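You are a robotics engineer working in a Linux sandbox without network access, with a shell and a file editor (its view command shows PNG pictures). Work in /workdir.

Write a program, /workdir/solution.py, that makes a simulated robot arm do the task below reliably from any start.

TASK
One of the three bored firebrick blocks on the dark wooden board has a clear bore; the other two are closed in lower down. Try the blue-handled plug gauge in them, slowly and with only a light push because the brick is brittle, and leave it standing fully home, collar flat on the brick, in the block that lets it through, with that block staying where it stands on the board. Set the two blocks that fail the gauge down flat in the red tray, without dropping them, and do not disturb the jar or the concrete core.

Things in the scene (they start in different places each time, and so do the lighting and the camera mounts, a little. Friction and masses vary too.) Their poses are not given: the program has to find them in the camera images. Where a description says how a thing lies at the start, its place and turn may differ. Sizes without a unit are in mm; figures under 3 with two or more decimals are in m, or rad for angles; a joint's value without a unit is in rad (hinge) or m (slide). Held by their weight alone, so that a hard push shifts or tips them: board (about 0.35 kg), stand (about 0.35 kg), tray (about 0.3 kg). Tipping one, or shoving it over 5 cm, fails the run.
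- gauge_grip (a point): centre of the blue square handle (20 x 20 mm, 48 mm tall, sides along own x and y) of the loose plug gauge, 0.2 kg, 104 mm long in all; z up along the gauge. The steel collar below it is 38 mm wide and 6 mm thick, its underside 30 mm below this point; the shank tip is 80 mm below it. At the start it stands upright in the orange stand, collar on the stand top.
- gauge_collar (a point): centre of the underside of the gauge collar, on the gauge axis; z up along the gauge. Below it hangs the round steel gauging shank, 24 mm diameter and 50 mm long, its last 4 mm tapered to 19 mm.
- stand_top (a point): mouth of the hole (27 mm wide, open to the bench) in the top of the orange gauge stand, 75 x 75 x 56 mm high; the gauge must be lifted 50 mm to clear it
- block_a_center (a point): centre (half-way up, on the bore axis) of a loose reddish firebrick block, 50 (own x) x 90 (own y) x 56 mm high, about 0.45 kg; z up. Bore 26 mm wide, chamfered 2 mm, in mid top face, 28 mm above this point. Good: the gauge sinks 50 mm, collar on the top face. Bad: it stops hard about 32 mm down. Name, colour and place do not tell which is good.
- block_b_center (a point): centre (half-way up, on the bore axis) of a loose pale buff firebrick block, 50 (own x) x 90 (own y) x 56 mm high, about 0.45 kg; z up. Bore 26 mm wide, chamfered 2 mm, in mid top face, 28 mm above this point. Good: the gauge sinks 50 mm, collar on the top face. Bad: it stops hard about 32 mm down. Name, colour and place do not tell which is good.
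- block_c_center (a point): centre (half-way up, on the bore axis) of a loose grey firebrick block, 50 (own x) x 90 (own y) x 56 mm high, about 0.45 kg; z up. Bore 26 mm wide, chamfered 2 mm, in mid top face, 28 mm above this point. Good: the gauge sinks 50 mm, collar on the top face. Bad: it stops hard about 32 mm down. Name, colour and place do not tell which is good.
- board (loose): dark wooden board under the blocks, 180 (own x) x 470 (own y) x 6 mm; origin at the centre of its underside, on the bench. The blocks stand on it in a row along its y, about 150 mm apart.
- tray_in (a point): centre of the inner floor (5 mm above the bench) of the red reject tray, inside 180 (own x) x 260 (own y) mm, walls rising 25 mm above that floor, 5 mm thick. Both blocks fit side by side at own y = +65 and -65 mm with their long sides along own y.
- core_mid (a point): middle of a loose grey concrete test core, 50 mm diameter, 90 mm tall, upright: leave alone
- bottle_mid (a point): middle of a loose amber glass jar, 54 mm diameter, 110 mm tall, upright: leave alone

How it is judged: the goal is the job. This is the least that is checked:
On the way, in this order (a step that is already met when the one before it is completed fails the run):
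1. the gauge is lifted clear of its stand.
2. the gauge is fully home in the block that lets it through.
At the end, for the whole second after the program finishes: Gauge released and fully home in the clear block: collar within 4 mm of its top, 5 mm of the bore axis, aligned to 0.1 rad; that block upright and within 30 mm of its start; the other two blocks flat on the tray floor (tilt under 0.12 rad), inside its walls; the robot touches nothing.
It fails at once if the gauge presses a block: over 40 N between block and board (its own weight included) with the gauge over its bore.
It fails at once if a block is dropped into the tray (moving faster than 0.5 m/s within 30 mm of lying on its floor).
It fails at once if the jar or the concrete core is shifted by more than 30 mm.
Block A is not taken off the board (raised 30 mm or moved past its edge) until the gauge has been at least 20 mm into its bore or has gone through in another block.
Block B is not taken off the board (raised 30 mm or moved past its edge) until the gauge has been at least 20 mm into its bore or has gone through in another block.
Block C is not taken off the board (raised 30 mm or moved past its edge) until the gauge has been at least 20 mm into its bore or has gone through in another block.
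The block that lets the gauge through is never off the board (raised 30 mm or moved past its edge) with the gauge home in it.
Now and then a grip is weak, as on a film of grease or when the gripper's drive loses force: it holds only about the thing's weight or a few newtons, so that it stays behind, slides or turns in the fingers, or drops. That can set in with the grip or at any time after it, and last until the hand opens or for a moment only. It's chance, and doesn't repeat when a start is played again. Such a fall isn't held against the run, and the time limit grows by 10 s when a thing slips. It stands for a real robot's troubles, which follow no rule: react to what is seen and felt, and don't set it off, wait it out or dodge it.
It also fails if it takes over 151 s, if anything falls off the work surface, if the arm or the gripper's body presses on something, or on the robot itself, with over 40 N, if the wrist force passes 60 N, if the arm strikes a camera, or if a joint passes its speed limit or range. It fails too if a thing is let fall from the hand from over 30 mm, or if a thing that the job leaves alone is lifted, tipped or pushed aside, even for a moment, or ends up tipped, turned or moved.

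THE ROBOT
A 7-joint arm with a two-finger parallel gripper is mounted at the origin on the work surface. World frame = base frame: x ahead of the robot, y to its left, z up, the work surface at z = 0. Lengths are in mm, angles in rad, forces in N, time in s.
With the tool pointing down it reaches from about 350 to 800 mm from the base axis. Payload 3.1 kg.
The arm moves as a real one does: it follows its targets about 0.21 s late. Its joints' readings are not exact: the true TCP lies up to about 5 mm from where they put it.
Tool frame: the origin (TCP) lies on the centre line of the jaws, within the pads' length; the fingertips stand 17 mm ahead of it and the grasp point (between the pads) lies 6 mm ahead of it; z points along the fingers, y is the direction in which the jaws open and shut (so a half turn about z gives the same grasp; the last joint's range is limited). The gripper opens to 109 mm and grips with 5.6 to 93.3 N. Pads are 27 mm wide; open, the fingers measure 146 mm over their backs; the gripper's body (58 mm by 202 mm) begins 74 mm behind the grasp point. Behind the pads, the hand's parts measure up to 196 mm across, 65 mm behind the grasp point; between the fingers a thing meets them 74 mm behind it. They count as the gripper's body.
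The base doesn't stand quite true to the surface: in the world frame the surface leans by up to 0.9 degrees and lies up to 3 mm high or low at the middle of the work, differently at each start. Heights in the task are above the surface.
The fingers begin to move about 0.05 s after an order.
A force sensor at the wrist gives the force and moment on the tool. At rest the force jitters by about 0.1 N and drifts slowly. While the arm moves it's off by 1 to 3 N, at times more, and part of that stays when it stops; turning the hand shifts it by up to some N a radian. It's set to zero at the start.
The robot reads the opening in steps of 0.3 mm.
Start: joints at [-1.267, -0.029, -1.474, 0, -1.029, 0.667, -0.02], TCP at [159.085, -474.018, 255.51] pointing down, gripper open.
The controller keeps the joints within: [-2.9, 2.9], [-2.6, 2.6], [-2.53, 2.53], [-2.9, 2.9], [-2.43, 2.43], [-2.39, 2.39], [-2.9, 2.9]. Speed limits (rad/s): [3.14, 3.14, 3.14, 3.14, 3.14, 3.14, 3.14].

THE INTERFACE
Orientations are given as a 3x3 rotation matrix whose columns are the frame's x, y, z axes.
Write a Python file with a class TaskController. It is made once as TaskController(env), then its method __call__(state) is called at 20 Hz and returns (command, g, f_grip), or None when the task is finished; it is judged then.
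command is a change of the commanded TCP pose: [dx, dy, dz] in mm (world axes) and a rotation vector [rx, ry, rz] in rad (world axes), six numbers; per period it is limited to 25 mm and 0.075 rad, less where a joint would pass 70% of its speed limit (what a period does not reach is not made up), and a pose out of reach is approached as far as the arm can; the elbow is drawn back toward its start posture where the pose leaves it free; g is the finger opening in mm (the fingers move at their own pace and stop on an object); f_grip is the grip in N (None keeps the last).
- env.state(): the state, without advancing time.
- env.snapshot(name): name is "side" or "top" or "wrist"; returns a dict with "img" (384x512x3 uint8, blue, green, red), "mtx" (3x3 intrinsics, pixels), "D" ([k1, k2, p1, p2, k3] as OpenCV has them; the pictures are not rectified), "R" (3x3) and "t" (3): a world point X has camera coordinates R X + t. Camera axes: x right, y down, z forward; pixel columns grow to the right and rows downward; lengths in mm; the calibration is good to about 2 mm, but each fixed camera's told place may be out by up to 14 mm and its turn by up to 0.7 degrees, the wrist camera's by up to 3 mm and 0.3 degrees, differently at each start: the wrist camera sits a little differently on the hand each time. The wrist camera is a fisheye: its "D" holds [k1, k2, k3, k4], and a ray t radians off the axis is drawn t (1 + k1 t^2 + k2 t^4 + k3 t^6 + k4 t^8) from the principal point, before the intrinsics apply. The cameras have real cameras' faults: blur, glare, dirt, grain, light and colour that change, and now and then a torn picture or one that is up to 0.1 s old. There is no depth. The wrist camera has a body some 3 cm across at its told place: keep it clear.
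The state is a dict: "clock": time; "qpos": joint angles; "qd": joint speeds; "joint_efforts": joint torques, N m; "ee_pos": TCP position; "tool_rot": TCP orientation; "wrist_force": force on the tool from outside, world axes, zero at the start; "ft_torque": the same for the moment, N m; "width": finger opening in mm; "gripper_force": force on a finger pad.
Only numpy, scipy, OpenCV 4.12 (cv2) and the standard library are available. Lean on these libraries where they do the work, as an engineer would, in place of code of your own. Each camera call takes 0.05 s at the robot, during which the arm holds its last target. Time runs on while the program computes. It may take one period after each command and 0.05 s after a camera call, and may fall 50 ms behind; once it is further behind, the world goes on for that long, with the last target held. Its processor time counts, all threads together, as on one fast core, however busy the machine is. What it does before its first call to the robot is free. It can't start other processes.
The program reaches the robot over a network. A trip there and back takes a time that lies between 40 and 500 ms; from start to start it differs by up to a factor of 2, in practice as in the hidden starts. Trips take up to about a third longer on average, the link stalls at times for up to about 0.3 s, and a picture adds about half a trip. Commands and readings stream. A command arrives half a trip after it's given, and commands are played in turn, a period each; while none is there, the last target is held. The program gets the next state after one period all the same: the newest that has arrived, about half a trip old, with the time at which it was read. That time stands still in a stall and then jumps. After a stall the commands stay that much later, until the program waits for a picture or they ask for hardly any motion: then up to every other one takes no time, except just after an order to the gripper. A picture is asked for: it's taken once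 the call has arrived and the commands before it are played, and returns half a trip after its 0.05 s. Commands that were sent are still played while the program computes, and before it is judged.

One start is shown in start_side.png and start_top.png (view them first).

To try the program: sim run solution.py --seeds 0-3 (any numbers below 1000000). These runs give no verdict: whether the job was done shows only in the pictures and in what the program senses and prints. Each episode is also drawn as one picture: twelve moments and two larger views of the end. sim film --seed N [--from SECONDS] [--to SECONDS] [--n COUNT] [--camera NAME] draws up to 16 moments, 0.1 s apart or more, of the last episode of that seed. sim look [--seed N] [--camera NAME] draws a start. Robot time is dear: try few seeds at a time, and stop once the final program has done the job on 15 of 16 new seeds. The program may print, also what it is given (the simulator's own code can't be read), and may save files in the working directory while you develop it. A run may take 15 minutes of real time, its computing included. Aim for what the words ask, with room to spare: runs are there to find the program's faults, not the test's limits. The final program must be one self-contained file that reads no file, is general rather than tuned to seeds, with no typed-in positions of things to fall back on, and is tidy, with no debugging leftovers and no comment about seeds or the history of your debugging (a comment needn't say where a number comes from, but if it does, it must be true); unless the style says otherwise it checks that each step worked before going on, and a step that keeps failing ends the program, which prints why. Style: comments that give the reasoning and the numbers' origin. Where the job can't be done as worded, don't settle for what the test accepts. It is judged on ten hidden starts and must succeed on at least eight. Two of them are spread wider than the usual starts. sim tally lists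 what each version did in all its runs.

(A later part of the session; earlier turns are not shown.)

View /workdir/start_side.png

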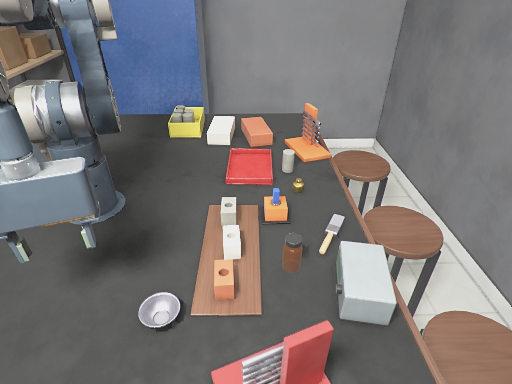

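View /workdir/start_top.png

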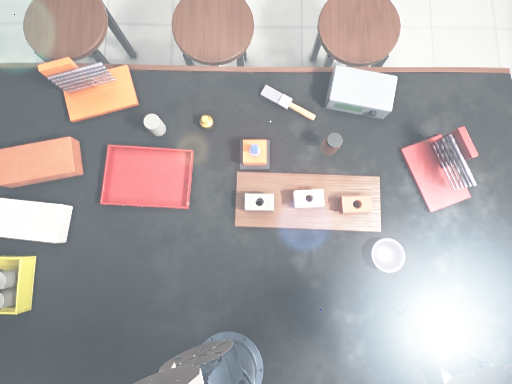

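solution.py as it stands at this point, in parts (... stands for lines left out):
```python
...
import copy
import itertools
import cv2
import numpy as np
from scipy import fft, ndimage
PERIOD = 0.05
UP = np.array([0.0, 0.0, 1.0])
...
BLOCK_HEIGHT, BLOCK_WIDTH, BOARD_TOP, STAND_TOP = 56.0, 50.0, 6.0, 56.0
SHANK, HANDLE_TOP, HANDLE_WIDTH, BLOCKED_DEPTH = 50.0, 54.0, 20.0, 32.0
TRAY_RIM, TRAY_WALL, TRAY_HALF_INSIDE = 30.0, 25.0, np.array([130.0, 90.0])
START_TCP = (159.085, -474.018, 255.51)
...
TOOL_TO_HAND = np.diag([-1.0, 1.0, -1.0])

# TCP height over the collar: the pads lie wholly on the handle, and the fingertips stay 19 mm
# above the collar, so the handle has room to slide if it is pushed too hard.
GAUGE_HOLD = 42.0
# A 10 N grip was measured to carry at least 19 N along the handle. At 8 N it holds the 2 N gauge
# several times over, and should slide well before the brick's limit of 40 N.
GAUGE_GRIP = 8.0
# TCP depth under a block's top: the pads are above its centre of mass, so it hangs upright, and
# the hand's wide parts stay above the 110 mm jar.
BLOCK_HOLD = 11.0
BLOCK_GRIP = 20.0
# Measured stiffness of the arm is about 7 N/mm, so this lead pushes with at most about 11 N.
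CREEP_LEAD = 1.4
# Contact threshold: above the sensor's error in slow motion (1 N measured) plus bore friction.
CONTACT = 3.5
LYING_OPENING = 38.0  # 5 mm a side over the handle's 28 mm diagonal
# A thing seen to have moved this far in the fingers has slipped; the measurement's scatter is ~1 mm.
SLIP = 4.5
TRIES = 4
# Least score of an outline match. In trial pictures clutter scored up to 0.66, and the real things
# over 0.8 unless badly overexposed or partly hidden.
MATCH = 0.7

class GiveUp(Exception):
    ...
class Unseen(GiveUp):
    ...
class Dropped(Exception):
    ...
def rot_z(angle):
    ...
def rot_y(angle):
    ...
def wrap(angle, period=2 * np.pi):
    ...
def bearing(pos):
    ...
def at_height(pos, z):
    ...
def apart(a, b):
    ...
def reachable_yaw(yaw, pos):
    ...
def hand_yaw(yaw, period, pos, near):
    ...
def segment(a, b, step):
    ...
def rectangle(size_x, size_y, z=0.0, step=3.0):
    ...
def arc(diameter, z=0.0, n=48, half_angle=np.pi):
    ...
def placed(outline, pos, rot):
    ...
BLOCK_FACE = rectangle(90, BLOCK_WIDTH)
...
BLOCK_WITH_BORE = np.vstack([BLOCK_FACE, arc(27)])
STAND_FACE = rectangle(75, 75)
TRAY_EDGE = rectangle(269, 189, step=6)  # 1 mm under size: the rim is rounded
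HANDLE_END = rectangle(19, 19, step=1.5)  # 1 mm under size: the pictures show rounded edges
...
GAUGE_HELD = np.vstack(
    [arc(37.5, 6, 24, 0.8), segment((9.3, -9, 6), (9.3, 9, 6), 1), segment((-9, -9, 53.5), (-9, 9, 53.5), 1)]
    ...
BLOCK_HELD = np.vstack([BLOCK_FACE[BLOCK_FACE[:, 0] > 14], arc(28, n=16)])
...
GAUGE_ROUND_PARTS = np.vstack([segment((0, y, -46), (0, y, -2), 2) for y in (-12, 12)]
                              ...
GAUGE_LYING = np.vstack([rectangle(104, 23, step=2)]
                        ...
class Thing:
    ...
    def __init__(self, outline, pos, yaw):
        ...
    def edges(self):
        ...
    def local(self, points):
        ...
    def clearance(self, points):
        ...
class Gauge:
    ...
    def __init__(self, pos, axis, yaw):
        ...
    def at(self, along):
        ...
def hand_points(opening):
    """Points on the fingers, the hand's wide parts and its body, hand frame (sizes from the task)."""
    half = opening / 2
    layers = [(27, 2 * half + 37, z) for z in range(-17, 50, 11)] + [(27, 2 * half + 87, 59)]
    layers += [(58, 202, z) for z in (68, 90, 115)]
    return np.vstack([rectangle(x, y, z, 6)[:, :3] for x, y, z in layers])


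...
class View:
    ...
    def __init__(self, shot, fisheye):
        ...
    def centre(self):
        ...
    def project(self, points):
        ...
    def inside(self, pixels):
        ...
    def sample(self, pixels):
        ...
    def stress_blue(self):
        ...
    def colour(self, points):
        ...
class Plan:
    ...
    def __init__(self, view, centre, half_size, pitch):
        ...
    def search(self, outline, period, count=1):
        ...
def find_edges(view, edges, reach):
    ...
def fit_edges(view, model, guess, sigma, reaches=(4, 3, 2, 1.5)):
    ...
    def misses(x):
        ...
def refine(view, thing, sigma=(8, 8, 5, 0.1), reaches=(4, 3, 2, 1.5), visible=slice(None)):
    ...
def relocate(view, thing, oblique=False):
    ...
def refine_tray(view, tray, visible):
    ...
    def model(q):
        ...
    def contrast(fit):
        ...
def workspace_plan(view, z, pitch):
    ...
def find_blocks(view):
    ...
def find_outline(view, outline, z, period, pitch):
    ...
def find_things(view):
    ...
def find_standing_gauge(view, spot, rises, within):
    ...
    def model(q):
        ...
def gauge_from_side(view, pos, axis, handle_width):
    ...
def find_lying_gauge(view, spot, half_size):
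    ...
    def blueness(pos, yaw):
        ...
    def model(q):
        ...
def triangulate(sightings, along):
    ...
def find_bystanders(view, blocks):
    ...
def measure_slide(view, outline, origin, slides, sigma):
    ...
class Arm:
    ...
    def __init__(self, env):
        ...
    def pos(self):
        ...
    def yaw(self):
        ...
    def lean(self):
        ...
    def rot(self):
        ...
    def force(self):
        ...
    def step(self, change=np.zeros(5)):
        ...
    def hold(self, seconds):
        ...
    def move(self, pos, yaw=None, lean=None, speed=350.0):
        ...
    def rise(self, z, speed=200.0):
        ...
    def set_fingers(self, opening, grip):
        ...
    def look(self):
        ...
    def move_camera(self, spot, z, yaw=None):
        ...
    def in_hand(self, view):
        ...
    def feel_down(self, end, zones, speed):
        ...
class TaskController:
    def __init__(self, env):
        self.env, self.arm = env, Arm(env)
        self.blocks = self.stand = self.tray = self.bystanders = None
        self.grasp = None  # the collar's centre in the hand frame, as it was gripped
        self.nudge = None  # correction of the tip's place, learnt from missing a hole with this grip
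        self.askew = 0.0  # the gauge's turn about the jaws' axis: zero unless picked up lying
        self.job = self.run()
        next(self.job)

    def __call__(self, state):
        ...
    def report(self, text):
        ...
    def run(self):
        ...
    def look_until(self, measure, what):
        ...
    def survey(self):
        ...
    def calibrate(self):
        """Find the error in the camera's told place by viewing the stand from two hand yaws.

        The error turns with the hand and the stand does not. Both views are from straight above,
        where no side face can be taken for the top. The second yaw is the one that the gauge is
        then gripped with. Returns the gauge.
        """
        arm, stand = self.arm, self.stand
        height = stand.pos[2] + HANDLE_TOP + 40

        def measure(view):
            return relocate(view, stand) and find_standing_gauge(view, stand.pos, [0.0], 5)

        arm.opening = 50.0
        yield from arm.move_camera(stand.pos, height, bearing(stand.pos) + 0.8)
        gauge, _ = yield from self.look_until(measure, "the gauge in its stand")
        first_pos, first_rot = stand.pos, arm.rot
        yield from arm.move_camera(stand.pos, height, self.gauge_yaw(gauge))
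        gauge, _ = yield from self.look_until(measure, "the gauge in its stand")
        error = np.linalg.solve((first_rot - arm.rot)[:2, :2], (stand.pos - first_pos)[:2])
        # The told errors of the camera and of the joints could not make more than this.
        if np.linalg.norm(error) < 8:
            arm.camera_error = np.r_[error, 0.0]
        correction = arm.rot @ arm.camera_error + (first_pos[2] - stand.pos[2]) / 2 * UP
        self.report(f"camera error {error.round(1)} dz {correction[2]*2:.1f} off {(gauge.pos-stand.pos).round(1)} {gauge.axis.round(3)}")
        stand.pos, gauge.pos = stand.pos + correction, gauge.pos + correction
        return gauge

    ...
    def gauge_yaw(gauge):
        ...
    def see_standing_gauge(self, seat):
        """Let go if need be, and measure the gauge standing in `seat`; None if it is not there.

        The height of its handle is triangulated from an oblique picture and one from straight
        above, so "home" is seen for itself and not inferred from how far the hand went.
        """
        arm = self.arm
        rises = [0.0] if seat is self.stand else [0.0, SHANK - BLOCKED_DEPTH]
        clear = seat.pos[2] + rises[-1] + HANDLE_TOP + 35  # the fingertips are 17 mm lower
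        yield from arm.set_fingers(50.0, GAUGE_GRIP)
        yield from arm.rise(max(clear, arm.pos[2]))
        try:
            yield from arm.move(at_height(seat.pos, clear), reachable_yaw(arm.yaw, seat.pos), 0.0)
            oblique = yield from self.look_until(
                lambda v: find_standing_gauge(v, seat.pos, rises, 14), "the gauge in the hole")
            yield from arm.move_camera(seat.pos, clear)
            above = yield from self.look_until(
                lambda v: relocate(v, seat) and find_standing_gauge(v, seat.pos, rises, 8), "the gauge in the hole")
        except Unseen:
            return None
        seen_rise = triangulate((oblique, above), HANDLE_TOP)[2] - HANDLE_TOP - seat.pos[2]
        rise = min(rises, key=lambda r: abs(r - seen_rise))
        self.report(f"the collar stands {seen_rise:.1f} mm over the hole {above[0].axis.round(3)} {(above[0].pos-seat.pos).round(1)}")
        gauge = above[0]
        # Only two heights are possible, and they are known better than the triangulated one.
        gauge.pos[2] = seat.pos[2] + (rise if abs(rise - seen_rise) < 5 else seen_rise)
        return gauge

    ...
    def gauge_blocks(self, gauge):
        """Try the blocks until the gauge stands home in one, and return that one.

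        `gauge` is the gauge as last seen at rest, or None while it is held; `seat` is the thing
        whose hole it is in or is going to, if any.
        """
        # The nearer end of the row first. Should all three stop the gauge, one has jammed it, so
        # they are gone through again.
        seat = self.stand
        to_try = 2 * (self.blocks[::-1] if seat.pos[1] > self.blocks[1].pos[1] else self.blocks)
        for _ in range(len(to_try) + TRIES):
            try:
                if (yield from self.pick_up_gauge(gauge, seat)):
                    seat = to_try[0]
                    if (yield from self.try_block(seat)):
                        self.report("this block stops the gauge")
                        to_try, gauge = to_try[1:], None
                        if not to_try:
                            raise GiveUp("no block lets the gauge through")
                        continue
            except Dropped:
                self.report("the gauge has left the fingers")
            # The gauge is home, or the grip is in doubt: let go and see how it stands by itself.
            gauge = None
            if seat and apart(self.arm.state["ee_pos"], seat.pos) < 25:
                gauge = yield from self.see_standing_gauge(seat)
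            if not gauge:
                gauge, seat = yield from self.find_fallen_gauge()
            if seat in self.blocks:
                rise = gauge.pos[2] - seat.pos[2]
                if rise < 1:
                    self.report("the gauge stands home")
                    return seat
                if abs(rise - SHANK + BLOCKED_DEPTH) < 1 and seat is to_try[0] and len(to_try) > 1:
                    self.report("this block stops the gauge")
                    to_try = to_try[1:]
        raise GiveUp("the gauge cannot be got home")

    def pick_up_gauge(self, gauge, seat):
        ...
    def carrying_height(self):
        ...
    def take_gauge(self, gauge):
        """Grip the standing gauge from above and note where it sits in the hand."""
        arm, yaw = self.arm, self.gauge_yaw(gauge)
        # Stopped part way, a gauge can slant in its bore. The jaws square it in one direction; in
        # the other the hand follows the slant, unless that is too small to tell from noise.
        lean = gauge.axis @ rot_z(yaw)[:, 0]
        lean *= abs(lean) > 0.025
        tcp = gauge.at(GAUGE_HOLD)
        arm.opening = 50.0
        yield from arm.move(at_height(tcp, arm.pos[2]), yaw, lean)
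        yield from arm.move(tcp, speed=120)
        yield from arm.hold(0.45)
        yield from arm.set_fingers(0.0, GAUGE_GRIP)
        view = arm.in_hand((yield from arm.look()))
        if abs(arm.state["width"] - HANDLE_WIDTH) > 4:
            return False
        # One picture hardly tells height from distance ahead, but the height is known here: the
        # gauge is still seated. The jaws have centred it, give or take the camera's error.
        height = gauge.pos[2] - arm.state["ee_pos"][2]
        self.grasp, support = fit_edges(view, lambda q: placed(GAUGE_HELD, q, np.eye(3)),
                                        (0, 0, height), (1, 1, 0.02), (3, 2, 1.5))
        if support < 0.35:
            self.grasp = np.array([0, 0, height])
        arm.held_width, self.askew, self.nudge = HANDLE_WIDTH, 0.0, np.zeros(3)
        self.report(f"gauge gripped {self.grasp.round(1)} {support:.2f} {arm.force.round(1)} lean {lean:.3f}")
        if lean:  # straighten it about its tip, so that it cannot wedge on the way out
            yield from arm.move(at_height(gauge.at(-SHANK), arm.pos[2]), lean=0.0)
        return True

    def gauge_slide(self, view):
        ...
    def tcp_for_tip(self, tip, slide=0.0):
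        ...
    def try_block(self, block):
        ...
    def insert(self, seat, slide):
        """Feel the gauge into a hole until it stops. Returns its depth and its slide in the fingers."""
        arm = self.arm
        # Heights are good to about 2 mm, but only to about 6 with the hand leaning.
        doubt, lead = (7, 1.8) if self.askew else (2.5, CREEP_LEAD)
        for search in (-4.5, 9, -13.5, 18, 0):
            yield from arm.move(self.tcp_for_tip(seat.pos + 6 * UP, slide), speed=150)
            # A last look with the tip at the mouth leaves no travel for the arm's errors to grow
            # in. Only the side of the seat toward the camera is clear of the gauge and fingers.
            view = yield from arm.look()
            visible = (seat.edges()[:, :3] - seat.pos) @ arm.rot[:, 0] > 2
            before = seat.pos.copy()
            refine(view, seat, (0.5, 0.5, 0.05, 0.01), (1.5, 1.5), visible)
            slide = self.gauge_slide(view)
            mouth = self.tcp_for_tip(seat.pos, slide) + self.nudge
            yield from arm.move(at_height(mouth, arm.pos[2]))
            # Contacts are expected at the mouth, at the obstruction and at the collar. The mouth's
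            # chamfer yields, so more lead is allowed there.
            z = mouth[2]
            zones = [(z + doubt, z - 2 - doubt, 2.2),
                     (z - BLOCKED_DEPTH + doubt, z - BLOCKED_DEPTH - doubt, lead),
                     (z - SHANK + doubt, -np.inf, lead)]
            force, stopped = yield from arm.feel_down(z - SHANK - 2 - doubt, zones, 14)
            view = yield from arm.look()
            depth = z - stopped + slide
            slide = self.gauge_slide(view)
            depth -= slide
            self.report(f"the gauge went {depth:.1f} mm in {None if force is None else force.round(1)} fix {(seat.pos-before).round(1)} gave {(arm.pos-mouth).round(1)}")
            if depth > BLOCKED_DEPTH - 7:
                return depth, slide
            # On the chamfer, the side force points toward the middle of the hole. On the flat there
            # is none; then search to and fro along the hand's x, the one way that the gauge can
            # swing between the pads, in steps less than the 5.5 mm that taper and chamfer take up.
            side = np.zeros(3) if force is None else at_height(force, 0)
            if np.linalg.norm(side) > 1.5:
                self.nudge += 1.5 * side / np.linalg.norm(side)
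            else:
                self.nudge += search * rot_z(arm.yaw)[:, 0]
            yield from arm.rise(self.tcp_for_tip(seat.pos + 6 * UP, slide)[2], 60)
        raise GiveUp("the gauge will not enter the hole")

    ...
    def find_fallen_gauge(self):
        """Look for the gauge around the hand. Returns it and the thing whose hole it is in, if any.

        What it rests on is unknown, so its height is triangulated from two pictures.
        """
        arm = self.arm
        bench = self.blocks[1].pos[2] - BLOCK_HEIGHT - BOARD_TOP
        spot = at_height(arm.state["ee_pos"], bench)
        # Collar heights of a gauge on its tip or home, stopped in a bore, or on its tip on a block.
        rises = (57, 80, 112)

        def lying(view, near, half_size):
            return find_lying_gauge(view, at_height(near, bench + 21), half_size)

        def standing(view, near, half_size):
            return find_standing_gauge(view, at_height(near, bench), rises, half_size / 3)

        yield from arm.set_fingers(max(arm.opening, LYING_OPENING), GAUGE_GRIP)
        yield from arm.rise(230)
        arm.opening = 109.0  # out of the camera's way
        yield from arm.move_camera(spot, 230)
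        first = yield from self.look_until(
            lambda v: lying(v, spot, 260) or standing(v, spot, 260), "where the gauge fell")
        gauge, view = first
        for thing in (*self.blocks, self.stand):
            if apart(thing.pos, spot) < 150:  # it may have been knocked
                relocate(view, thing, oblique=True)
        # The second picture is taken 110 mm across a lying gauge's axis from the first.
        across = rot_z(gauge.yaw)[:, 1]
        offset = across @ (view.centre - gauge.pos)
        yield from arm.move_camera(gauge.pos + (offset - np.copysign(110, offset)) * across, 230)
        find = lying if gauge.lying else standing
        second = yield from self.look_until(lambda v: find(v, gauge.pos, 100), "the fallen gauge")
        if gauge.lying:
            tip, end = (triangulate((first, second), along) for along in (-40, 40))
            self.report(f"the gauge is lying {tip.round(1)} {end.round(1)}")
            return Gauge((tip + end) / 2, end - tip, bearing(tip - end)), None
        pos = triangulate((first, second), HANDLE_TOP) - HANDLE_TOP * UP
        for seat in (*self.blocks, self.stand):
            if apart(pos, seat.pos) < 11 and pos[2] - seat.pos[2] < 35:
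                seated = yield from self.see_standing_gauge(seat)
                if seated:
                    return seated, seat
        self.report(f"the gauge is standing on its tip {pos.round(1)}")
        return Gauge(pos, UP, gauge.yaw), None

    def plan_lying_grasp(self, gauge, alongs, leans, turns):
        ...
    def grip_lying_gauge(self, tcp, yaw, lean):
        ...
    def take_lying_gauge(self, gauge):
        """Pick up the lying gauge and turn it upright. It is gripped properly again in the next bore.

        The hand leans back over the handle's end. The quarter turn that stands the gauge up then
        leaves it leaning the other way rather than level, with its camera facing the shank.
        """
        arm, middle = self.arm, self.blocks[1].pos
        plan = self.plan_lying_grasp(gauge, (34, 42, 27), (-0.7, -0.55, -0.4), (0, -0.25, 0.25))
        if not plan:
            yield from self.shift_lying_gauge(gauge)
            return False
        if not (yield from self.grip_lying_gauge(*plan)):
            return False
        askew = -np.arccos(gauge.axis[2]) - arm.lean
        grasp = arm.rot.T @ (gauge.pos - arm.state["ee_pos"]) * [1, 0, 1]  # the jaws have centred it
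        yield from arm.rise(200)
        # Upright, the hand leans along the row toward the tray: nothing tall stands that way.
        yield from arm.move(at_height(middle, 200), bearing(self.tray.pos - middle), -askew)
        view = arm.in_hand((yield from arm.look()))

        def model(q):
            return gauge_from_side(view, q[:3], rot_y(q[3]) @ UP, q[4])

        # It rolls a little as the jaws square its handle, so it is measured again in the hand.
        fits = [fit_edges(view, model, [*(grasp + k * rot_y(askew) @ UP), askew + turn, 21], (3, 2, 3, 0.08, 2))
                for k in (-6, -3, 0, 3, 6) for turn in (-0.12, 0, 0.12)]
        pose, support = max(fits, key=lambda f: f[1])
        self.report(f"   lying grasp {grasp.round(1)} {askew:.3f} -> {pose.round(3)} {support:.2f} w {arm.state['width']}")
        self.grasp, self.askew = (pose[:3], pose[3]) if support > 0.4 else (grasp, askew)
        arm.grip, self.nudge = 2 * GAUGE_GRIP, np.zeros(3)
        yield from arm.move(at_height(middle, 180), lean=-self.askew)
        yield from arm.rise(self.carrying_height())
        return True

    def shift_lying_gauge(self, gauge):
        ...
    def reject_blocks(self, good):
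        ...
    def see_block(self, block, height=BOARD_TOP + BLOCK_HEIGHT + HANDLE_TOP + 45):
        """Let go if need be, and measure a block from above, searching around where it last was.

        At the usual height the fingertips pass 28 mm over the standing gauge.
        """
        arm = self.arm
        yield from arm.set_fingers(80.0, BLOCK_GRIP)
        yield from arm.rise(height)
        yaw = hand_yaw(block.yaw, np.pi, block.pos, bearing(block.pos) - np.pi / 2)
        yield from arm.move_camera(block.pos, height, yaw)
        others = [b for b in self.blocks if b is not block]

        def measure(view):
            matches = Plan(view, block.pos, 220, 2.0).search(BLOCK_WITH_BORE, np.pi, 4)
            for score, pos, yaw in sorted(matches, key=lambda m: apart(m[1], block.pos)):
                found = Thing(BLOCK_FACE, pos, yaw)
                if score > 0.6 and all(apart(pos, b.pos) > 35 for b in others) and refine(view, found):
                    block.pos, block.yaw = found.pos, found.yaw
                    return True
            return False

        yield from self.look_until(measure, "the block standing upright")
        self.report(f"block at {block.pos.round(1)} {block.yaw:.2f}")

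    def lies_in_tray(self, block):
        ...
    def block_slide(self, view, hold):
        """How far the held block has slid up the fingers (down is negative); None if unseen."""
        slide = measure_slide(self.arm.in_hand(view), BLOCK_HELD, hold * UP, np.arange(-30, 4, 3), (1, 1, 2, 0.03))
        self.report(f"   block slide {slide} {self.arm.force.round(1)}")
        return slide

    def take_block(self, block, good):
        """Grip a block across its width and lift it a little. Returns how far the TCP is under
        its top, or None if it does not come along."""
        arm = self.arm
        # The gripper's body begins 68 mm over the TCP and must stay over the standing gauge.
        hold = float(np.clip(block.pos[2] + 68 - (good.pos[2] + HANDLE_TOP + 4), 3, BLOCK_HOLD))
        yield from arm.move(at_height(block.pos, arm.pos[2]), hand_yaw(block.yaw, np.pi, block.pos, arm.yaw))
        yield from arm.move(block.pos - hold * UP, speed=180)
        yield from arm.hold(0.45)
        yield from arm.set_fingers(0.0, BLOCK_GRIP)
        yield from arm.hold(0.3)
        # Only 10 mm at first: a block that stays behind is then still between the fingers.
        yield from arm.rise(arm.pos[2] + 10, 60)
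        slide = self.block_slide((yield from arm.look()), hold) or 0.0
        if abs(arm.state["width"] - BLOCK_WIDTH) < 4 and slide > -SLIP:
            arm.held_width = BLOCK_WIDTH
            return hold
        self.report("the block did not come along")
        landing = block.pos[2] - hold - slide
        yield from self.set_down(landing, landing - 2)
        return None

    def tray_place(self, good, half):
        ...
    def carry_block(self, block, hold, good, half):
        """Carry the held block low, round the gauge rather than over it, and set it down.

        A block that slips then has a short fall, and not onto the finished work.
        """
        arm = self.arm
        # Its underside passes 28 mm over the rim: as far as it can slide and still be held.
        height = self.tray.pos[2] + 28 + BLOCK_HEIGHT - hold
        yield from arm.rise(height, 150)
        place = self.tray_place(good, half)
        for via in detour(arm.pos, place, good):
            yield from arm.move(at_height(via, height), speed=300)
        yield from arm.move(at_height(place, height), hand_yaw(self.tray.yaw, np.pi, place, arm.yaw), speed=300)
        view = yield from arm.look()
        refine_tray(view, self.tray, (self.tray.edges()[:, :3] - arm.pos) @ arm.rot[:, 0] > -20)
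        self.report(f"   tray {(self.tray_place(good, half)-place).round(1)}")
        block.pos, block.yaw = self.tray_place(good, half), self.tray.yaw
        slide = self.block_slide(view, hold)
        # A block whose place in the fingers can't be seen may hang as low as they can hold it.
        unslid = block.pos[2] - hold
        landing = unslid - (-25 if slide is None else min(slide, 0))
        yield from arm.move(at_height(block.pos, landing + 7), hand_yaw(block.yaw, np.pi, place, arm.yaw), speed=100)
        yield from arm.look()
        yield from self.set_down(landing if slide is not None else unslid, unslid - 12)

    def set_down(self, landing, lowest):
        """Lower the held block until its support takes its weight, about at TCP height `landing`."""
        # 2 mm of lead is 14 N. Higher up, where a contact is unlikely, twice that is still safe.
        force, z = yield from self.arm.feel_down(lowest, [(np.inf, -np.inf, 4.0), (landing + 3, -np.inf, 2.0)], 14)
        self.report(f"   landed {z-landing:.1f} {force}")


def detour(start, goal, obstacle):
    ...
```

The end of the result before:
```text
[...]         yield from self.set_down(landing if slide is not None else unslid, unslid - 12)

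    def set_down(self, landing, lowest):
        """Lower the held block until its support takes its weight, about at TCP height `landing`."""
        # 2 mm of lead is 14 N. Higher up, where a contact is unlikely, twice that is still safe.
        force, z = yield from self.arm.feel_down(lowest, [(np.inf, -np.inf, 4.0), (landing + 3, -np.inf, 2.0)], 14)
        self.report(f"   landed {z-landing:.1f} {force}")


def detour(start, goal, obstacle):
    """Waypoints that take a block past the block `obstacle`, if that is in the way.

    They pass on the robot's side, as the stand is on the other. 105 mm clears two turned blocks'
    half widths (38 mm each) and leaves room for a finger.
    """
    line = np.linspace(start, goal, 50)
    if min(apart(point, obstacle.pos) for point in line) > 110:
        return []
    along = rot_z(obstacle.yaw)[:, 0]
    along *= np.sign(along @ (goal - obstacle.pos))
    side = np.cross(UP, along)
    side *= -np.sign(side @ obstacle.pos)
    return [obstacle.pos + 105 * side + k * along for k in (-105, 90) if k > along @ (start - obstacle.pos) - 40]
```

```bash
cd /workdir; python3 - <<'E'
exec(open('ed.py').read())
import re
# diagnostic prints out, plain progress lines in
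rep('''        self.report(f"   block slide {slide} {self.arm.force.round(1)}")\n        return slide\n''','')
rep("        slide = measure_slide(self.arm.in_hand(view), BLOCK_HELD, hold * UP, np.arange(-30, 4, 3), (1, 1, 2, 0.03))","        return measure_slide(self.arm.in_hand(view), BLOCK_HELD, hold * UP, range(-30, 4, 3), (1, 1, 2, 0.03))")
for k in ('f"   slide','f"   lying grasp','f"   tray','f"   landed','f"block at','f"gauge gripped','f"camera error'):
    s,n=re.subn(r' *self\.report\('+re.escape(k)+r'.*\n','',s); assert n==1,k
rep('''f"the collar stands {seen_rise:.1f} mm over the hole {above[0].axis.round(3)} {(above[0].pos-seat.pos).round(1)}"''','''f"the collar stands {seen_rise:.1f} mm over the hole"''')
s,n=re.subn(r'f"the gauge went .*\n','f"the gauge went {depth:.1f} mm in")\n',s); assert n==1
rep("            before = seat.pos.copy()\n","")
rep('f"the gauge is lying {tip.round(1)} {end.round(1)}"','"the gauge is lying on its side"')
rep('f"the gauge is standing on its tip {pos.round(1)}"','"the gauge is standing on its tip"')
rep("force, z = yield from self.arm.feel_down(lowest","yield from self.arm.feel_down(lowest")
between("        # The nearer end of the row first.","        for _ in range(len(to_try)",'''        # The block nearest the stand comes first, which keeps the way there clear of the jar and
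        # the core. Should all three stop the gauge, one has jammed it, so they are tried again.
        seat = self.stand
        to_try = 2 * sorted(self.blocks, key=lambda block: apart(block.pos, seat.pos))
''')
rep('''        yield from arm.move(at_height(block.pos, arm.pos[2]), hand_yaw(block.yaw, np.pi, block.pos, arm.yaw))
        yield from arm.move(block.pos - hold''','''        unladen = arm.force[2]
        yield from arm.move(at_height(block.pos, arm.pos[2]), hand_yaw(block.yaw, np.pi, block.pos, arm.yaw))
        yield from arm.move(block.pos - hold''')
rep('''        slide = self.block_slide((yield from arm.look()), hold) or 0.0
''','''        slide = self.block_slide((yield from arm.look()), hold)
        if slide is None:  # unseen: go by whether the hand carries most of the block's 4.4 N
            slide = 0.0 if unladen - arm.force[2] > 3 else -10.0
''')
rep('''        # Its underside passes 28 mm over the rim: as far as it can slide and still be held.
        height = self.tray.pos[2] + 28 + BLOCK_HEIGHT - hold
''','''        # Its underside passes 28 mm over the rim, as far as it can slide and still be held. That
        # also clears low clutter beside the board, such as the 40 mm bowl.
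        rim = max(self.tray.pos[2], good.pos[2] - BLOCK_HEIGHT - BOARD_TOP + TRAY_RIM)
        height = rim + 28 + BLOCK_HEIGHT - hold
''')
rep('''        self.blocks = self.stand''','''        self.blocks = self.stand''')
rep('''    half = opening / 2
    layers = [(27, 2 * half + 37, z) for z in range(-17, 50, 11)] + [(27, 2 * half + 87, 59)]''','''    layers = [(27, opening + 37, z) for z in range(-17, 50, 11)] + [(27, opening + 87, 59)]''')
rep("# Measured stiffness of the arm is about 7 N/mm, so this lead pushes with at most about 11 N.","# The arm's stiffness was measured at about 7 N/mm, so this lead pushes with about 10 N.")
rep("LYING_OPENING = 38.0  # 5 mm a side over the handle's 28 mm diagonal\n","# Opening for a lying gauge: 5 mm a side over the handle's 28 mm diagonal.\nLYING_OPENING = 38.0\n")
rep("# A thing seen to have moved this far in the fingers has slipped; the measurement's scatter is ~1 mm.","# A thing seen to have moved this far in the fingers has slipped; firm grips read up to 3 mm.")
rep("TRIES = 4\n","# Attempts at a step before giving up.\nTRIES = 4\n")
rep('''# TCP depth under a block's top: the pads are above its centre of mass, so it hangs upright, and
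# the hand's wide parts stay above the 110 mm jar.
BLOCK_HOLD = 11.0
''','''# TCP depth under a block's top: the pads are above its centre of mass, so it hangs upright, and
# the gripper's body stays above the 110 mm jar.
BLOCK_HOLD = 11.0
# Holds the 4.4 N block many times over, yet is gentle on brittle brick.
''')
save()
E
sed -n 326,935p solution.py | head -330
```

```bash
cd /workdir; sed -n 656,935p solution.py; awk 'length>120' solution.py | wc -l
```

```text
    for reach in reaches:
        found, normal, weight = find_edges(view, model(guess + x * sigma), reach)
        miss = misses(x)
        jac = np.column_stack([(misses(x + 0.01 * e) - miss) / 0.01 for e in unit])
        step = np.zeros(len(x))
        for _ in range(6):
            weighted = jac.T * (weight / (1 + ((miss + jac @ step) / (0.3 * reach)) ** 2))
            step = -np.linalg.solve(weighted @ jac + unit, weighted @ miss + x)
        x += step
    return guess + x * sigma, float(np.mean(weight * (np.abs(misses(x)) < 0.8)))


def refine(view, thing, sigma=(8, 8, 5, 0.1), reaches=(4, 3, 2, 1.5), visible=slice(None)):
    """Update a thing's pose from a picture, if enough of its outline is seen there."""
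    outline = thing.outline[visible]
    pose, support = fit_edges(view, lambda q: placed(outline, q[:3], rot_z(q[3])),
                              [*thing.pos, thing.yaw], sigma, reaches)
    if support > 0.6:
        thing.pos, thing.yaw = pose[:3], pose[3]
    return support > 0.6


def relocate(view, thing, oblique=False):
    """Measure a block or the stand anew, allowing for it to be some 30 mm from where it was.

    Its height follows from its apparent size. In an oblique picture a side face may add to that,
    so there the known height is kept and edges are sought only close by.
    """
    pattern = BLOCK_WITH_BORE if thing.outline is BLOCK_FACE else thing.outline
    _, pos, yaw = Plan(view, thing.pos, 80, 1.5).search(pattern, np.pi)[0]
    found = Thing(thing.outline, pos, yaw)
    if not (refine(view, found, (3, 3, 0.05, 0.05), (2, 1.5, 1.5)) if oblique else refine(view, found)):
        return False
    thing.pos, thing.yaw = found.pos, found.yaw
    return True


def refine_tray(view, tray, visible):
    """Update the tray's pose from a near picture. Its walls show several parallel edges, so the
    fit is started from several places and the one kept that best parts red from not red."""
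    outline = tray.outline[visible]

    def model(q):
        return placed(outline, q[:3], rot_z(q[3]))

    def contrast(fit):
        edges = model(fit[0])
        inner, outer = (view.sample(view.project(edges[:, :3] + k * np.cross(edges[:, 3:], UP))[None])[0]
                        for k in (-2, 2))
        return np.mean((inner - outer) @ [0, -1, 1])

    fits = [fit_edges(view, model, [*(tray.pos + shift), tray.yaw], (10, 10, 8, 0.05), (8, 4, 2, 1.5))
            for shift in itertools.product((-5, 5), (-9, 0, 9), (-7, 0, 7))]
    pose, support = max(fits, key=contrast)
    if support > 0.6:
        tray.pos, tray.yaw = pose[:3], pose[3]


def workspace_plan(view, z, pitch):
    """A plan that covers the arm's reach ahead of the base, with room for the things' outlines."""
    return Plan(view, np.array([550.0, 0.0, z]), (330, 640), pitch)


def find_blocks(view):
    """The best three block outlines that form a row with about 150 mm between neighbours.

    The row is judged as a whole, since the reddish block can be faint against the board.
    """
    plan = workspace_plan(view, BOARD_TOP + BLOCK_HEIGHT, 2.5)
    matches = sorted((m for m in plan.search(BLOCK_WITH_BORE, np.pi, 8) if m[0] > 0.5), key=lambda m: m[1][1])
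    rows = [(a, b, c) for a, b, c in itertools.combinations(matches, 3)
            if 100 < apart(a[1], b[1]) < 210 and 100 < apart(b[1], c[1]) < 210
            and apart((a[1] + c[1]) / 2, b[1]) < 90 and a[0] + b[0] + c[0] > 3 * MATCH]
    if not rows:
        return None
    return [Thing(BLOCK_FACE, pos, yaw) for _, pos, yaw in max(rows, key=lambda r: sum(m[0] for m in r))]


def find_outline(view, outline, z, period, pitch):
    """The best match of an outline in the workspace, if it is good enough."""
    score, pos, yaw = workspace_plan(view, z, pitch).search(outline, period)[0]
    return Thing(outline, pos, yaw) if score > MATCH else None


def find_things(view):
    return {"blocks": find_blocks(view),
            "stand": find_outline(view, STAND_FACE, STAND_TOP, np.pi / 2, 2.5),
            "tray": find_outline(view, TRAY_EDGE, TRAY_RIM, np.pi, 4.0)}


def find_standing_gauge(view, spot, rises, within):
    """The upright gauge, with its collar one of `rises` above `spot` and its handle's end `within`
    mm of that place, or None. The collar is fitted apart from the handle, as the gauge may slant."""
    # The handle hides the back of the collar, except from straight above.
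    seen = np.pi if apart(view.centre, spot) < 20 else 1.5
    collar = placed(arc(37.5, 6, 40, seen), 0.0, rot_z(bearing(view.centre - spot)))

    def model(q):
        return np.vstack([placed(HANDLE_END, q[:3], rot_z(q[3])),
                          placed(collar, q[:3] - [q[4], q[5], HANDLE_TOP], np.eye(3))])

    fits = []
    for rise in rises:
        end = spot + (rise + HANDLE_TOP) * UP
        for _, pos, yaw in Plan(view, end, 22 + within, 0.7).search(HANDLE_END, np.pi / 2, 3):
            blue, _, red = view.colour(pos + 0.6 * HANDLE_END[:, :3] @ rot_z(yaw).T)
            if apart(pos, end) < within and blue > red - 25:  # glare can turn it white
                fits.append(fit_edges(view, model, [*pos, yaw, 0, 0], (1, 1, 0.02, 0.05, 2, 2), (2.5, 2, 1.5)))
    pose, support = max(fits, key=lambda f: f[1], default=(None, 0))
    if support < 0.45:
        return None
    span = np.array([pose[4], pose[5], HANDLE_TOP])
    return Gauge(pose[:3] - span, span, pose[3])


def gauge_from_side(view, pos, axis, handle_width):
    """Outline of the gauge seen from the side. The handle's width there depends on its roll."""
    side = np.cross(axis, view.centre - pos)
    side /= np.linalg.norm(side)
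    half = handle_width / 2
    handle = [segment((0, y, 9), (0, y, 51), 1.5) for y in (-half, half)]
    # Of the end's two rims, the one that stands out depends on the side the camera is on.
    rim = 9 * np.sign(HANDLE_TOP - axis @ (view.centre - pos))
    handle.append(segment((rim, -8, HANDLE_TOP), (rim, 8, HANDLE_TOP), 0.8))
    return placed(np.vstack([GAUGE_ROUND_PARTS, *handle]), pos, np.column_stack([np.cross(side, axis), side, axis]))


def find_lying_gauge(view, spot, half_size):
    """The gauge lying near `spot`, taken to be level and at that height, or None."""
    stressed = view.stress_blue()
    handle = np.array(list(itertools.product(range(-50, -8, 4), range(-10, 11, 4), [0])))

    def blueness(pos, yaw):
        return stressed.sample(view.project(pos + handle @ rot_z(yaw).T)[None])[..., 0].mean()

    def model(q):
        return gauge_from_side(view, np.array([q[0], q[1], spot[2]]), -rot_z(q[2])[:, 0], q[3])

    for score, pos, yaw in Plan(view, spot, half_size, 1.6).search(GAUGE_LYING, np.pi, 6):
        # The outline is much the same from either end; the colour tells which is the handle.
        yaw = max((yaw, yaw + np.pi), key=lambda a: blueness(pos, a))
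        if score > 0.53 and blueness(pos, yaw) > 25 + blueness(pos, yaw + np.pi):
            fits = [fit_edges(stressed, model, [*(pos + k * rot_z(yaw)[:, 0])[:2], yaw, 23], (3, 3, 0.1, 3), (3, 2, 1.5))
                    for k in (-3, 0, 3, 6)]
            pose, _ = max(fits, key=lambda f: f[1])
            return Gauge(at_height(pose, spot[2]), -rot_z(pose[2])[:, 0], pose[2])
    return None


def triangulate(sightings, along):
    """A point on the gauge's axis from (gauge, view) pairs, each of which had to guess its height:
    the point nearest the cameras' lines of sight."""
    matrix, vector = np.zeros((3, 3)), np.zeros(3)
    for gauge, view in sightings:
        ray = gauge.at(along) - view.centre
        across = np.eye(3) - np.outer(ray, ray) / (ray @ ray)
        matrix, vector = matrix + across, vector + across @ view.centre
    return np.linalg.solve(matrix, vector)


def find_bystanders(view, blocks):
    """Boxes round the jar and the core, and round anything else off the board that looks like them.

    Their round tops are alike enough in size and height for one search, if the boxes are generous.
    """
    matches = workspace_plan(view, 100, 2.5).search(arc(48), 0.01, 4)
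    return [Thing(rectangle(76, 76), at_height(pos, 115), 0.0) for score, pos, _ in matches
            if score > 0.62 and min(apart(pos, block.pos) for block in blocks) > 130]


def measure_slide(view, outline, origin, slides, sigma):
    """How far a held thing has slid up (+) or down the fingers from `origin`; None if unseen."""
    fits = [fit_edges(view, lambda q: placed(outline, q[:3], rot_y(q[3])),
                      [*(origin + slide * UP), 0.0], sigma, (2, 2, 1.5)) for slide in slides]
    # Most grips hold, so a slide has to be better supported than no slide.
    pose, support = max(fits, key=lambda f: f[1] + 0.06 * (abs(f[0][2] - origin[2]) < SLIP))
    return pose[2] - origin[2] if support > 0.35 else None


# ---------------------------------------------------------------- the arm

class Arm:
    """Motion, gripper and wrist camera. The commanded pose is (x, y, z, yaw, lean), where lean
    is a turn about the jaws' axis. Yaw is not wrapped, so the last joint never winds up."""

    def __init__(self, env):
        self.env = env
        # The camera's told pose on the hand, taken while the arm still stands dead still.
        shot = env.snapshot("wrist")
        self.state = env.state()
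        hand = np.array(self.state["tool_rot"]) @ TOOL_TO_HAND
        self.mount = shot["R"] @ hand, shot["t"] + shot["R"] @ self.state["ee_pos"]
        self.pose = np.array([*START_TCP, bearing(hand[:, 0]), 0.0])
        self.opening, self.grip = 109.0, GAUGE_GRIP
        self.held_width = None  # width of what is held, while a drop is watched for
        self.camera_error = np.zeros(3)  # true minus told place of the camera, hand frame

    @property
    def pos(self):
        return self.pose[:3].copy()

    @property
    def yaw(self):
        return self.pose[3]

    @property
    def lean(self):
        return self.pose[4]

    @property
    def rot(self):
        return rot_z(self.yaw) @ rot_y(self.lean)

    @property
    def force(self):
        return np.array(self.state["wrist_force"])

    def step(self, change=np.zeros(5)):
        before = self.rot
        self.pose = self.pose + change
        turn = cv2.Rodrigues(self.rot @ before.T)[0].ravel() if change[3:].any() else np.zeros(3)
        self.state = yield np.r_[change[:3], turn], self.opening, self.grip
        if self.held_width and self.state["width"] < self.held_width - 8:
            self.held_width = None
            raise Dropped

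    def hold(self, seconds):
        for _ in range(round(seconds / PERIOD)):
            yield from self.step()

    def move(self, pos, yaw=None, lean=None, speed=350.0):
        """Straight move with a sine-shaped speed that peaks at no more than `speed`."""
        change = np.array([*pos, self.yaw if yaw is None else yaw, self.lean if lean is None else lean]) - self.pose
        length, turn = np.linalg.norm(change[:3]), np.linalg.norm(change[3:])
        # The turn stays under the 1.5 rad/s that a command may ask for, and the acceleration
        # under 1 m/s^2, which adds only a tenth of its weight to the load on a grip.
        duration = max(np.pi / 2 * max(length / speed, turn / 1.35), np.pi * np.sqrt(length / 2000))
        share = (1 - np.cos(np.linspace(0, np.pi, int(duration / PERIOD) + 2))) / 2
        for part in np.diff(share):
            yield from self.step(part * change)

    def rise(self, z, speed=200.0):
        yield from self.move(at_height(self.pos, z), speed=speed)

    def set_fingers(self, opening, grip):
        """Order an opening and allow for the travel (the fingers were measured at 200 mm/s)."""
        self.held_width = None
        self.opening, self.grip = opening, grip
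        yield from self.hold(0.35)

    def look(self):
        """A wrist picture with the arm at rest, since a picture may be 0.1 s older than its pose.

        It is taken only after all commands have been played, so it also brings `state` up to date.
        """
        for attempt in range(4):
            yield from self.hold(0.55)
            view = View(self.env.snapshot("wrist"), fisheye=True)
            view.t = view.t - self.mount[0] @ self.camera_error
            self.state = self.env.state()
            turn = self.rot @ TOOL_TO_HAND @ np.transpose(self.state["tool_rot"])
            lacking = np.r_[self.pos - self.state["ee_pos"], cv2.Rodrigues(turn)[0].ravel()]
            size = max(np.linalg.norm(lacking[:3]) / 4, np.linalg.norm(lacking[3:]) / 0.02)
            if size < 1:
                return view
            if np.linalg.norm(self.force) > 20:
                raise GiveUp("the hand is held up by something")
            # At first the arm may only be late. After that, the controller has dropped a part of
            # the commands that a joint's limit forbade, and it is asked for again.
            periods = int(size) + 4 if attempt else 0
            for _ in range(periods):
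                self.state = yield lacking / periods, self.opening, self.grip
        raise GiveUp(f"the arm cannot reach {self.pos.round()}")

    def move_camera(self, spot, z, yaw=None):
        """Bring the camera over `spot`, as nearly as the reach allows, with the TCP at height `z`."""
        camera = -self.mount[0].T @ self.mount[1]
        yaw = reachable_yaw(self.yaw if yaw is None else yaw, spot)
        tcp = spot - rot_z(yaw) @ camera
        radius = np.hypot(tcp[0], tcp[1])
        yield from self.move(at_height(tcp * np.clip(radius, 320, 790) / radius, z), yaw, 0.0)

    def in_hand(self, view):
        """The same picture, calibrated in the hand frame."""
        view = copy.copy(view)
        view.rot, view.t = self.mount[0], self.mount[1] - self.mount[0] @ self.camera_error
        return view

    def feel_down(self, end, zones, speed):
        """Go down to TCP height `end` or to a contact. Call it with the arm at rest.

        `zones` lists (top, bottom, lead): TCP heights between which a contact is expected, and
        how far the command may lead the measured height there. Returns the contact's force and
        the TCP height, or None for the force if nothing was met.
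        """
        rest, pressing, clock = self.force, 0, self.state["clock"]
        for _ in range(round(25 / PERIOD)):
            force, z = self.force - rest, self.state["ee_pos"][2]
            if self.state["clock"] > clock:
                pressing = pressing + 1 if force[2] > CONTACT else 0
                clock = self.state["clock"]
            if pressing >= 2 or force[2] > 2 * CONTACT:
                yield from self.step(np.array([0, 0, z + 0.8 - self.pose[2], 0, 0]))
                return force, z
            if z < end + 0.5:
                break
            floor = max([end, z - 10] + [min(top, z - lead) for top, bottom, lead in zones if z > bottom])
            # Give way to side forces, slowly enough to stay stable with a second of delay.
            side = np.sign(force[:2]) * np.clip(np.abs(force[:2]) - 1.0, 0, 5) * 0.15 * PERIOD
            yield from self.step(np.array([*side, np.clip(floor - self.pose[2], -speed * PERIOD, 0), 0, 0]))
        return None, self.state["ee_pos"][2]


# ---------------------------------------------------------------- the job

class TaskController:
    def __init__(self, env):
        self.env, self.arm = env, Arm(env)
        self.blocks = self.stand = self.tray = self.bystanders = None
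        self.grasp = None  # the collar's centre in the hand frame, as it was gripped
        self.nudge = None  # correction of the tip's place, learnt from missing a hole with this grip
        self.askew = 0.0  # the gauge's turn about the jaws' axis: zero unless picked up lying
        self.job = self.run()
        next(self.job)

    def __call__(self, state):
        try:
            return self.job.send(state)
        except StopIteration:
            return None
```

```text

    def report(self, text):
        print(f"{self.arm.state['clock']:6.1f} s  {text}")

    def run(self):
        self.arm.state = yield
        try:
            yield from self.survey()
            gauge = yield from self.calibrate()
            good = yield from self.gauge_blocks(gauge)
            yield from self.reject_blocks(good)
            self.report("done: the gauge is home and both rejects are in the tray")
        except GiveUp as reason:
            self.report(f"giving up: {reason}")

    def look_until(self, measure, what):
        """Take pictures until `measure` makes something of one. One may be torn, and glare depends
        on the viewpoint, so the later ones are taken from a little aside. Returns result and picture."""
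        arm = self.arm
        for shift in ((0, 0, 0), (0, 0, 0), (-20, 20, 0), (0, -40, 0)):
            if any(shift):
                yield from arm.move(arm.pos + rot_z(arm.yaw) @ shift)
            view = yield from arm.look()
            result = measure(view)
            if result:
                return result, view
        raise Unseen(f"cannot see {what}")

    # ------------------------------------------------------------ finding things

    def survey(self):
        """Find everything roughly, from high over the middle of the arm's reach.

        The wrist camera is nearer and better calibrated than the fixed ones. The top camera,
        whose picture is taken while the arm is still out of its way, only serves to aim it at
        whatever it misses from there.
        """
        arm = self.arm
        top = self.env.snapshot("top")
        yield from arm.move((500, -50, 350), 0.0, speed=450)
        view = yield from arm.look()
        found = find_things(view)
        for name in found:
            if not found[name]:
                hint = find_things(View(top, fisheye=False))[name]
                if hint:
                    yield from arm.move_camera((hint[1] if name == "blocks" else hint).pos, 280)
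                found[name], _ = yield from self.look_until(lambda v: find_things(v)[name], "the " + name)
        self.blocks, self.stand, self.tray = found["blocks"], found["stand"], found["tray"]
        self.bystanders = find_bystanders(view, self.blocks)

    def calibrate(self):
        """Find the error in the camera's told place by viewing the stand from two hand yaws.

        The error turns with the hand and the stand does not. Both views are from straight above,
        where no side face can be taken for the top. The second yaw is the one that the gauge is
        then gripped with. Returns the gauge.
        """
        arm, stand = self.arm, self.stand
        height = stand.pos[2] + HANDLE_TOP + 40

        def measure(view):
            return relocate(view, stand) and find_standing_gauge(view, stand.pos, [0.0], 5)

        arm.opening = 50.0
        yield from arm.move_camera(stand.pos, height, bearing(stand.pos) + 0.8)
        gauge, _ = yield from self.look_until(measure, "the gauge in its stand")
        first_pos, first_rot = stand.pos, arm.rot
        yield from arm.move_camera(stand.pos, height, self.gauge_yaw(gauge))
        gauge, _ = yield from self.look_until(measure, "the gauge in its stand")
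        error = np.linalg.solve((first_rot - arm.rot)[:2, :2], (stand.pos - first_pos)[:2])
        # The told errors of the camera and of the joints could not make more than this.
        if np.linalg.norm(error) < 8:
            arm.camera_error = np.r_[error, 0.0]
        correction = arm.rot @ arm.camera_error + (first_pos[2] - stand.pos[2]) / 2 * UP
        stand.pos, gauge.pos = stand.pos + correction, gauge.pos + correction
        return gauge

    @staticmethod
    def gauge_yaw(gauge):
        """Of the square handle's four grasps, one with the camera to the right and outward, so
        that the arm need not stretch to bring it over the stand."""
        return hand_yaw(gauge.yaw, np.pi / 2, gauge.pos, bearing(gauge.pos) - 1.2)

    def see_standing_gauge(self, seat):
        """Let go if need be, and measure the gauge standing in `seat`; None if it is not there.

        The height of its handle is triangulated from an oblique picture and one from straight
        above, so "home" is seen for itself and not inferred from how far the hand went.
        """
        arm = self.arm
        rises = [0.0] if seat is self.stand else [0.0, SHANK - BLOCKED_DEPTH]
        clear = seat.pos[2] + rises[-1] + HANDLE_TOP + 35  # the fingertips are 17 mm lower
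        yield from arm.set_fingers(50.0, GAUGE_GRIP)
        yield from arm.rise(max(clear, arm.pos[2]))
        try:
            yield from arm.move(at_height(seat.pos, clear), reachable_yaw(arm.yaw, seat.pos), 0.0)
            oblique = yield from self.look_until(
                lambda v: find_standing_gauge(v, seat.pos, rises, 14), "the gauge in the hole")
            yield from arm.move_camera(seat.pos, clear)
            above = yield from self.look_until(
                lambda v: relocate(v, seat) and find_standing_gauge(v, seat.pos, rises, 8), "the gauge in the hole")
        except Unseen:
            return None
        seen_rise = triangulate((oblique, above), HANDLE_TOP)[2] - HANDLE_TOP - seat.pos[2]
        rise = min(rises, key=lambda r: abs(r - seen_rise))
        self.report(f"the collar stands {seen_rise:.1f} mm over the hole")
        gauge = above[0]
        # Only two heights are possible, and they are known better than the triangulated one.
        gauge.pos[2] = seat.pos[2] + (rise if abs(rise - seen_rise) < 5 else seen_rise)
        return gauge

    # ------------------------------------------------------------ gauging

    def gauge_blocks(self, gauge):
        """Try the blocks until the gauge stands home in one, and return that one.

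        `gauge` is the gauge as last seen at rest, or None while it is held; `seat` is the thing
        whose hole it is in or is going to, if any.
        """
        # The block nearest the stand comes first, which keeps the way there clear of the jar and
        # the core. Should all three stop the gauge, one has jammed it, so they are tried again.
        seat = self.stand
        to_try = 2 * sorted(self.blocks, key=lambda block: apart(block.pos, seat.pos))
        for _ in range(len(to_try) + TRIES):
            try:
                if (yield from self.pick_up_gauge(gauge, seat)):
                    seat = to_try[0]
                    if (yield from self.try_block(seat)):
                        self.report("this block stops the gauge")
                        to_try, gauge = to_try[1:], None
                        if not to_try:
                            raise GiveUp("no block lets the gauge through")
                        continue
            except Dropped:
                self.report("the gauge has left the fingers")
            # The gauge is home, or the grip is in doubt: let go and see how it stands by itself.
            gauge = None
            if seat and apart(self.arm.state["ee_pos"], seat.pos) < 25:
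                gauge = yield from self.see_standing_gauge(seat)
            if not gauge:
                gauge, seat = yield from self.find_fallen_gauge()
            if seat in self.blocks:
                rise = gauge.pos[2] - seat.pos[2]
                if rise < 1:
                    self.report("the gauge stands home")
                    return seat
                if abs(rise - SHANK + BLOCKED_DEPTH) < 1 and seat is to_try[0] and len(to_try) > 1:
                    self.report("this block stops the gauge")
                    to_try = to_try[1:]
        raise GiveUp("the gauge cannot be got home")

    def pick_up_gauge(self, gauge, seat):
        """Get the gauge upright, firmly held and at carrying height. False if that fails."""
        if gauge and gauge.lying:
            return (yield from self.take_lying_gauge(gauge))
        if gauge and not (yield from self.take_gauge(gauge)):
            self.report("the gauge is not in the fingers")
            return False
        arm = self.arm
        yield from arm.rise(max(self.carrying_height(), arm.pos[2] + 20), 110)
        slide = self.gauge_slide((yield from arm.look()))
        if slide and seat:
            self.report("the gauge slid while it was lifted: putting it back to grip it anew")
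            yield from self.insert(seat, slide)
            return False
        return True

    def carrying_height(self):
        """TCP height with the tip 28 mm over the blocks: as far as the handle can slide and still be held."""
        return self.tcp_for_tip(self.blocks[1].pos + 28 * UP)[2]

    def take_gauge(self, gauge):
        """Grip the standing gauge from above and note where it sits in the hand."""
        arm, yaw = self.arm, self.gauge_yaw(gauge)
        # Stopped part way, a gauge can slant in its bore. The jaws square it in one direction; in
        # the other the hand follows the slant, unless that is too small to tell from noise.
        lean = gauge.axis @ rot_z(yaw)[:, 0]
        lean *= abs(lean) > 0.025
        tcp = gauge.at(GAUGE_HOLD)
        arm.opening = 50.0
        yield from arm.move(at_height(tcp, arm.pos[2]), yaw, lean)
        yield from arm.move(tcp, speed=120)
        yield from arm.hold(0.45)
        yield from arm.set_fingers(0.0, GAUGE_GRIP)
        view = arm.in_hand((yield from arm.look()))
        if abs(arm.state["width"] - HANDLE_WIDTH) > 4:
            return False
        # One picture hardly tells height from distance ahead, but the height is known here: the
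        # gauge is still seated. The jaws have centred it, give or take the camera's error.
        height = gauge.pos[2] - arm.state["ee_pos"][2]
        self.grasp, support = fit_edges(view, lambda q: placed(GAUGE_HELD, q, np.eye(3)),
                                        (0, 0, height), (1, 1, 0.02), (3, 2, 1.5))
        if support < 0.35:
            self.grasp = np.array([0, 0, height])
        arm.held_width, self.askew, self.nudge = HANDLE_WIDTH, 0.0, np.zeros(3)
        if lean:  # straighten it about its tip, so that it cannot wedge on the way out
            yield from arm.move(at_height(gauge.at(-SHANK), arm.pos[2]), lean=0.0)
        return True

    def gauge_slide(self, view):
        """How far the gauge has slid up the fingers since it was gripped; 0 if that can't be seen."""
        if self.askew:
            return 0.0
        slide = measure_slide(self.arm.in_hand(view), GAUGE_HELD, self.grasp,
                              np.arange(-27, 22, 3), (0.03, 0.5, 2, 0.001))
        return slide if slide and abs(slide) > SLIP else 0.0

    def tcp_for_tip(self, tip, slide=0.0):
        """The TCP position that puts the held gauge's tip at `tip`."""
        return tip - self.arm.rot @ self.grasp - (slide - SHANK) * UP

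    def try_block(self, block):
        """Carry the gauge to a block and push it in. True if it is firmly held and was stopped
        part way; otherwise it is ready to be let go."""
        arm = self.arm
        if self.askew:  # the joints' errors differ with the hand leaning: keep what it sees apart
            block = copy.copy(block)
        # Standing back puts the camera nearly over the block, with the gauge out of the way.
        back = self.tcp_for_tip(block.pos) - arm.rot @ [65, 15, 0]
        yield from arm.move(at_height(back, arm.pos[2]))
        _, view = yield from self.look_until(lambda v: relocate(v, block), "the block")
        slide = self.gauge_slide(view)
        depth, slide = yield from self.insert(block, slide)
        return not slide and not self.askew and depth < (BLOCKED_DEPTH + SHANK) / 2

    def insert(self, seat, slide):
        """Feel the gauge into a hole until it stops. Returns its depth and its slide in the fingers."""
        arm = self.arm
        # Heights are good to about 2 mm, but only to about 6 with the hand leaning.
        doubt, lead = (7, 1.8) if self.askew else (2.5, CREEP_LEAD)
        for search in (-4.5, 9, -13.5, 18, 0):
            yield from arm.move(self.tcp_for_tip(seat.pos + 6 * UP, slide), speed=150)
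            # A last look with the tip at the mouth leaves no travel for the arm's errors to grow
            # in. Only the side of the seat toward the camera is clear of the gauge and fingers.
            view = yield from arm.look()
            visible = (seat.edges()[:, :3] - seat.pos) @ arm.rot[:, 0] > 2
            refine(view, seat, (0.5, 0.5, 0.05, 0.01), (1.5, 1.5), visible)
            slide = self.gauge_slide(view)
            mouth = self.tcp_for_tip(seat.pos, slide) + self.nudge
            yield from arm.move(at_height(mouth, arm.pos[2]))
            # Contacts are expected at the mouth, at the obstruction and at the collar. The mouth's
            # chamfer yields, so more lead is allowed there.
            z = mouth[2]
            zones = [(z + doubt, z - 2 - doubt, 2.2),
                     (z - BLOCKED_DEPTH + doubt, z - BLOCKED_DEPTH - doubt, lead),
                     (z - SHANK + doubt, -np.inf, lead)]
            force, stopped = yield from arm.feel_down(z - SHANK - 2 - doubt, zones, 14)
            view = yield from arm.look()
            depth = z - stopped + slide
            slide = self.gauge_slide(view)
            depth -= slide
            self.report(f"the gauge went {depth:.1f} mm in")
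            if depth > BLOCKED_DEPTH - 7:
                return depth, slide
            # On the chamfer, the side force points toward the middle of the hole. On the flat there
            # is none; then search to and fro along the hand's x, the one way that the gauge can
            # swing between the pads, in steps less than the 5.5 mm that taper and chamfer take up.
            side = np.zeros(3) if force is None else at_height(force, 0)
            if np.linalg.norm(side) > 1.5:
                self.nudge += 1.5 * side / np.linalg.norm(side)
            else:
                self.nudge += search * rot_z(arm.yaw)[:, 0]
            yield from arm.rise(self.tcp_for_tip(seat.pos + 6 * UP, slide)[2], 60)
        raise GiveUp("the gauge will not enter the hole")

    # ------------------------------------------------------------ a fallen gauge

    def find_fallen_gauge(self):
        """Look for the gauge around the hand. Returns it and the thing whose hole it is in, if any.

        What it rests on is unknown, so its height is triangulated from two pictures.
        """
        arm = self.arm
        bench = self.blocks[1].pos[2] - BLOCK_HEIGHT - BOARD_TOP
        spot = at_height(arm.state["ee_pos"], bench)
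        # Collar heights of a gauge on its tip or home, stopped in a bore, or on its tip on a block.
        rises = (57, 80, 112)

        def lying(view, near, half_size):
1
```

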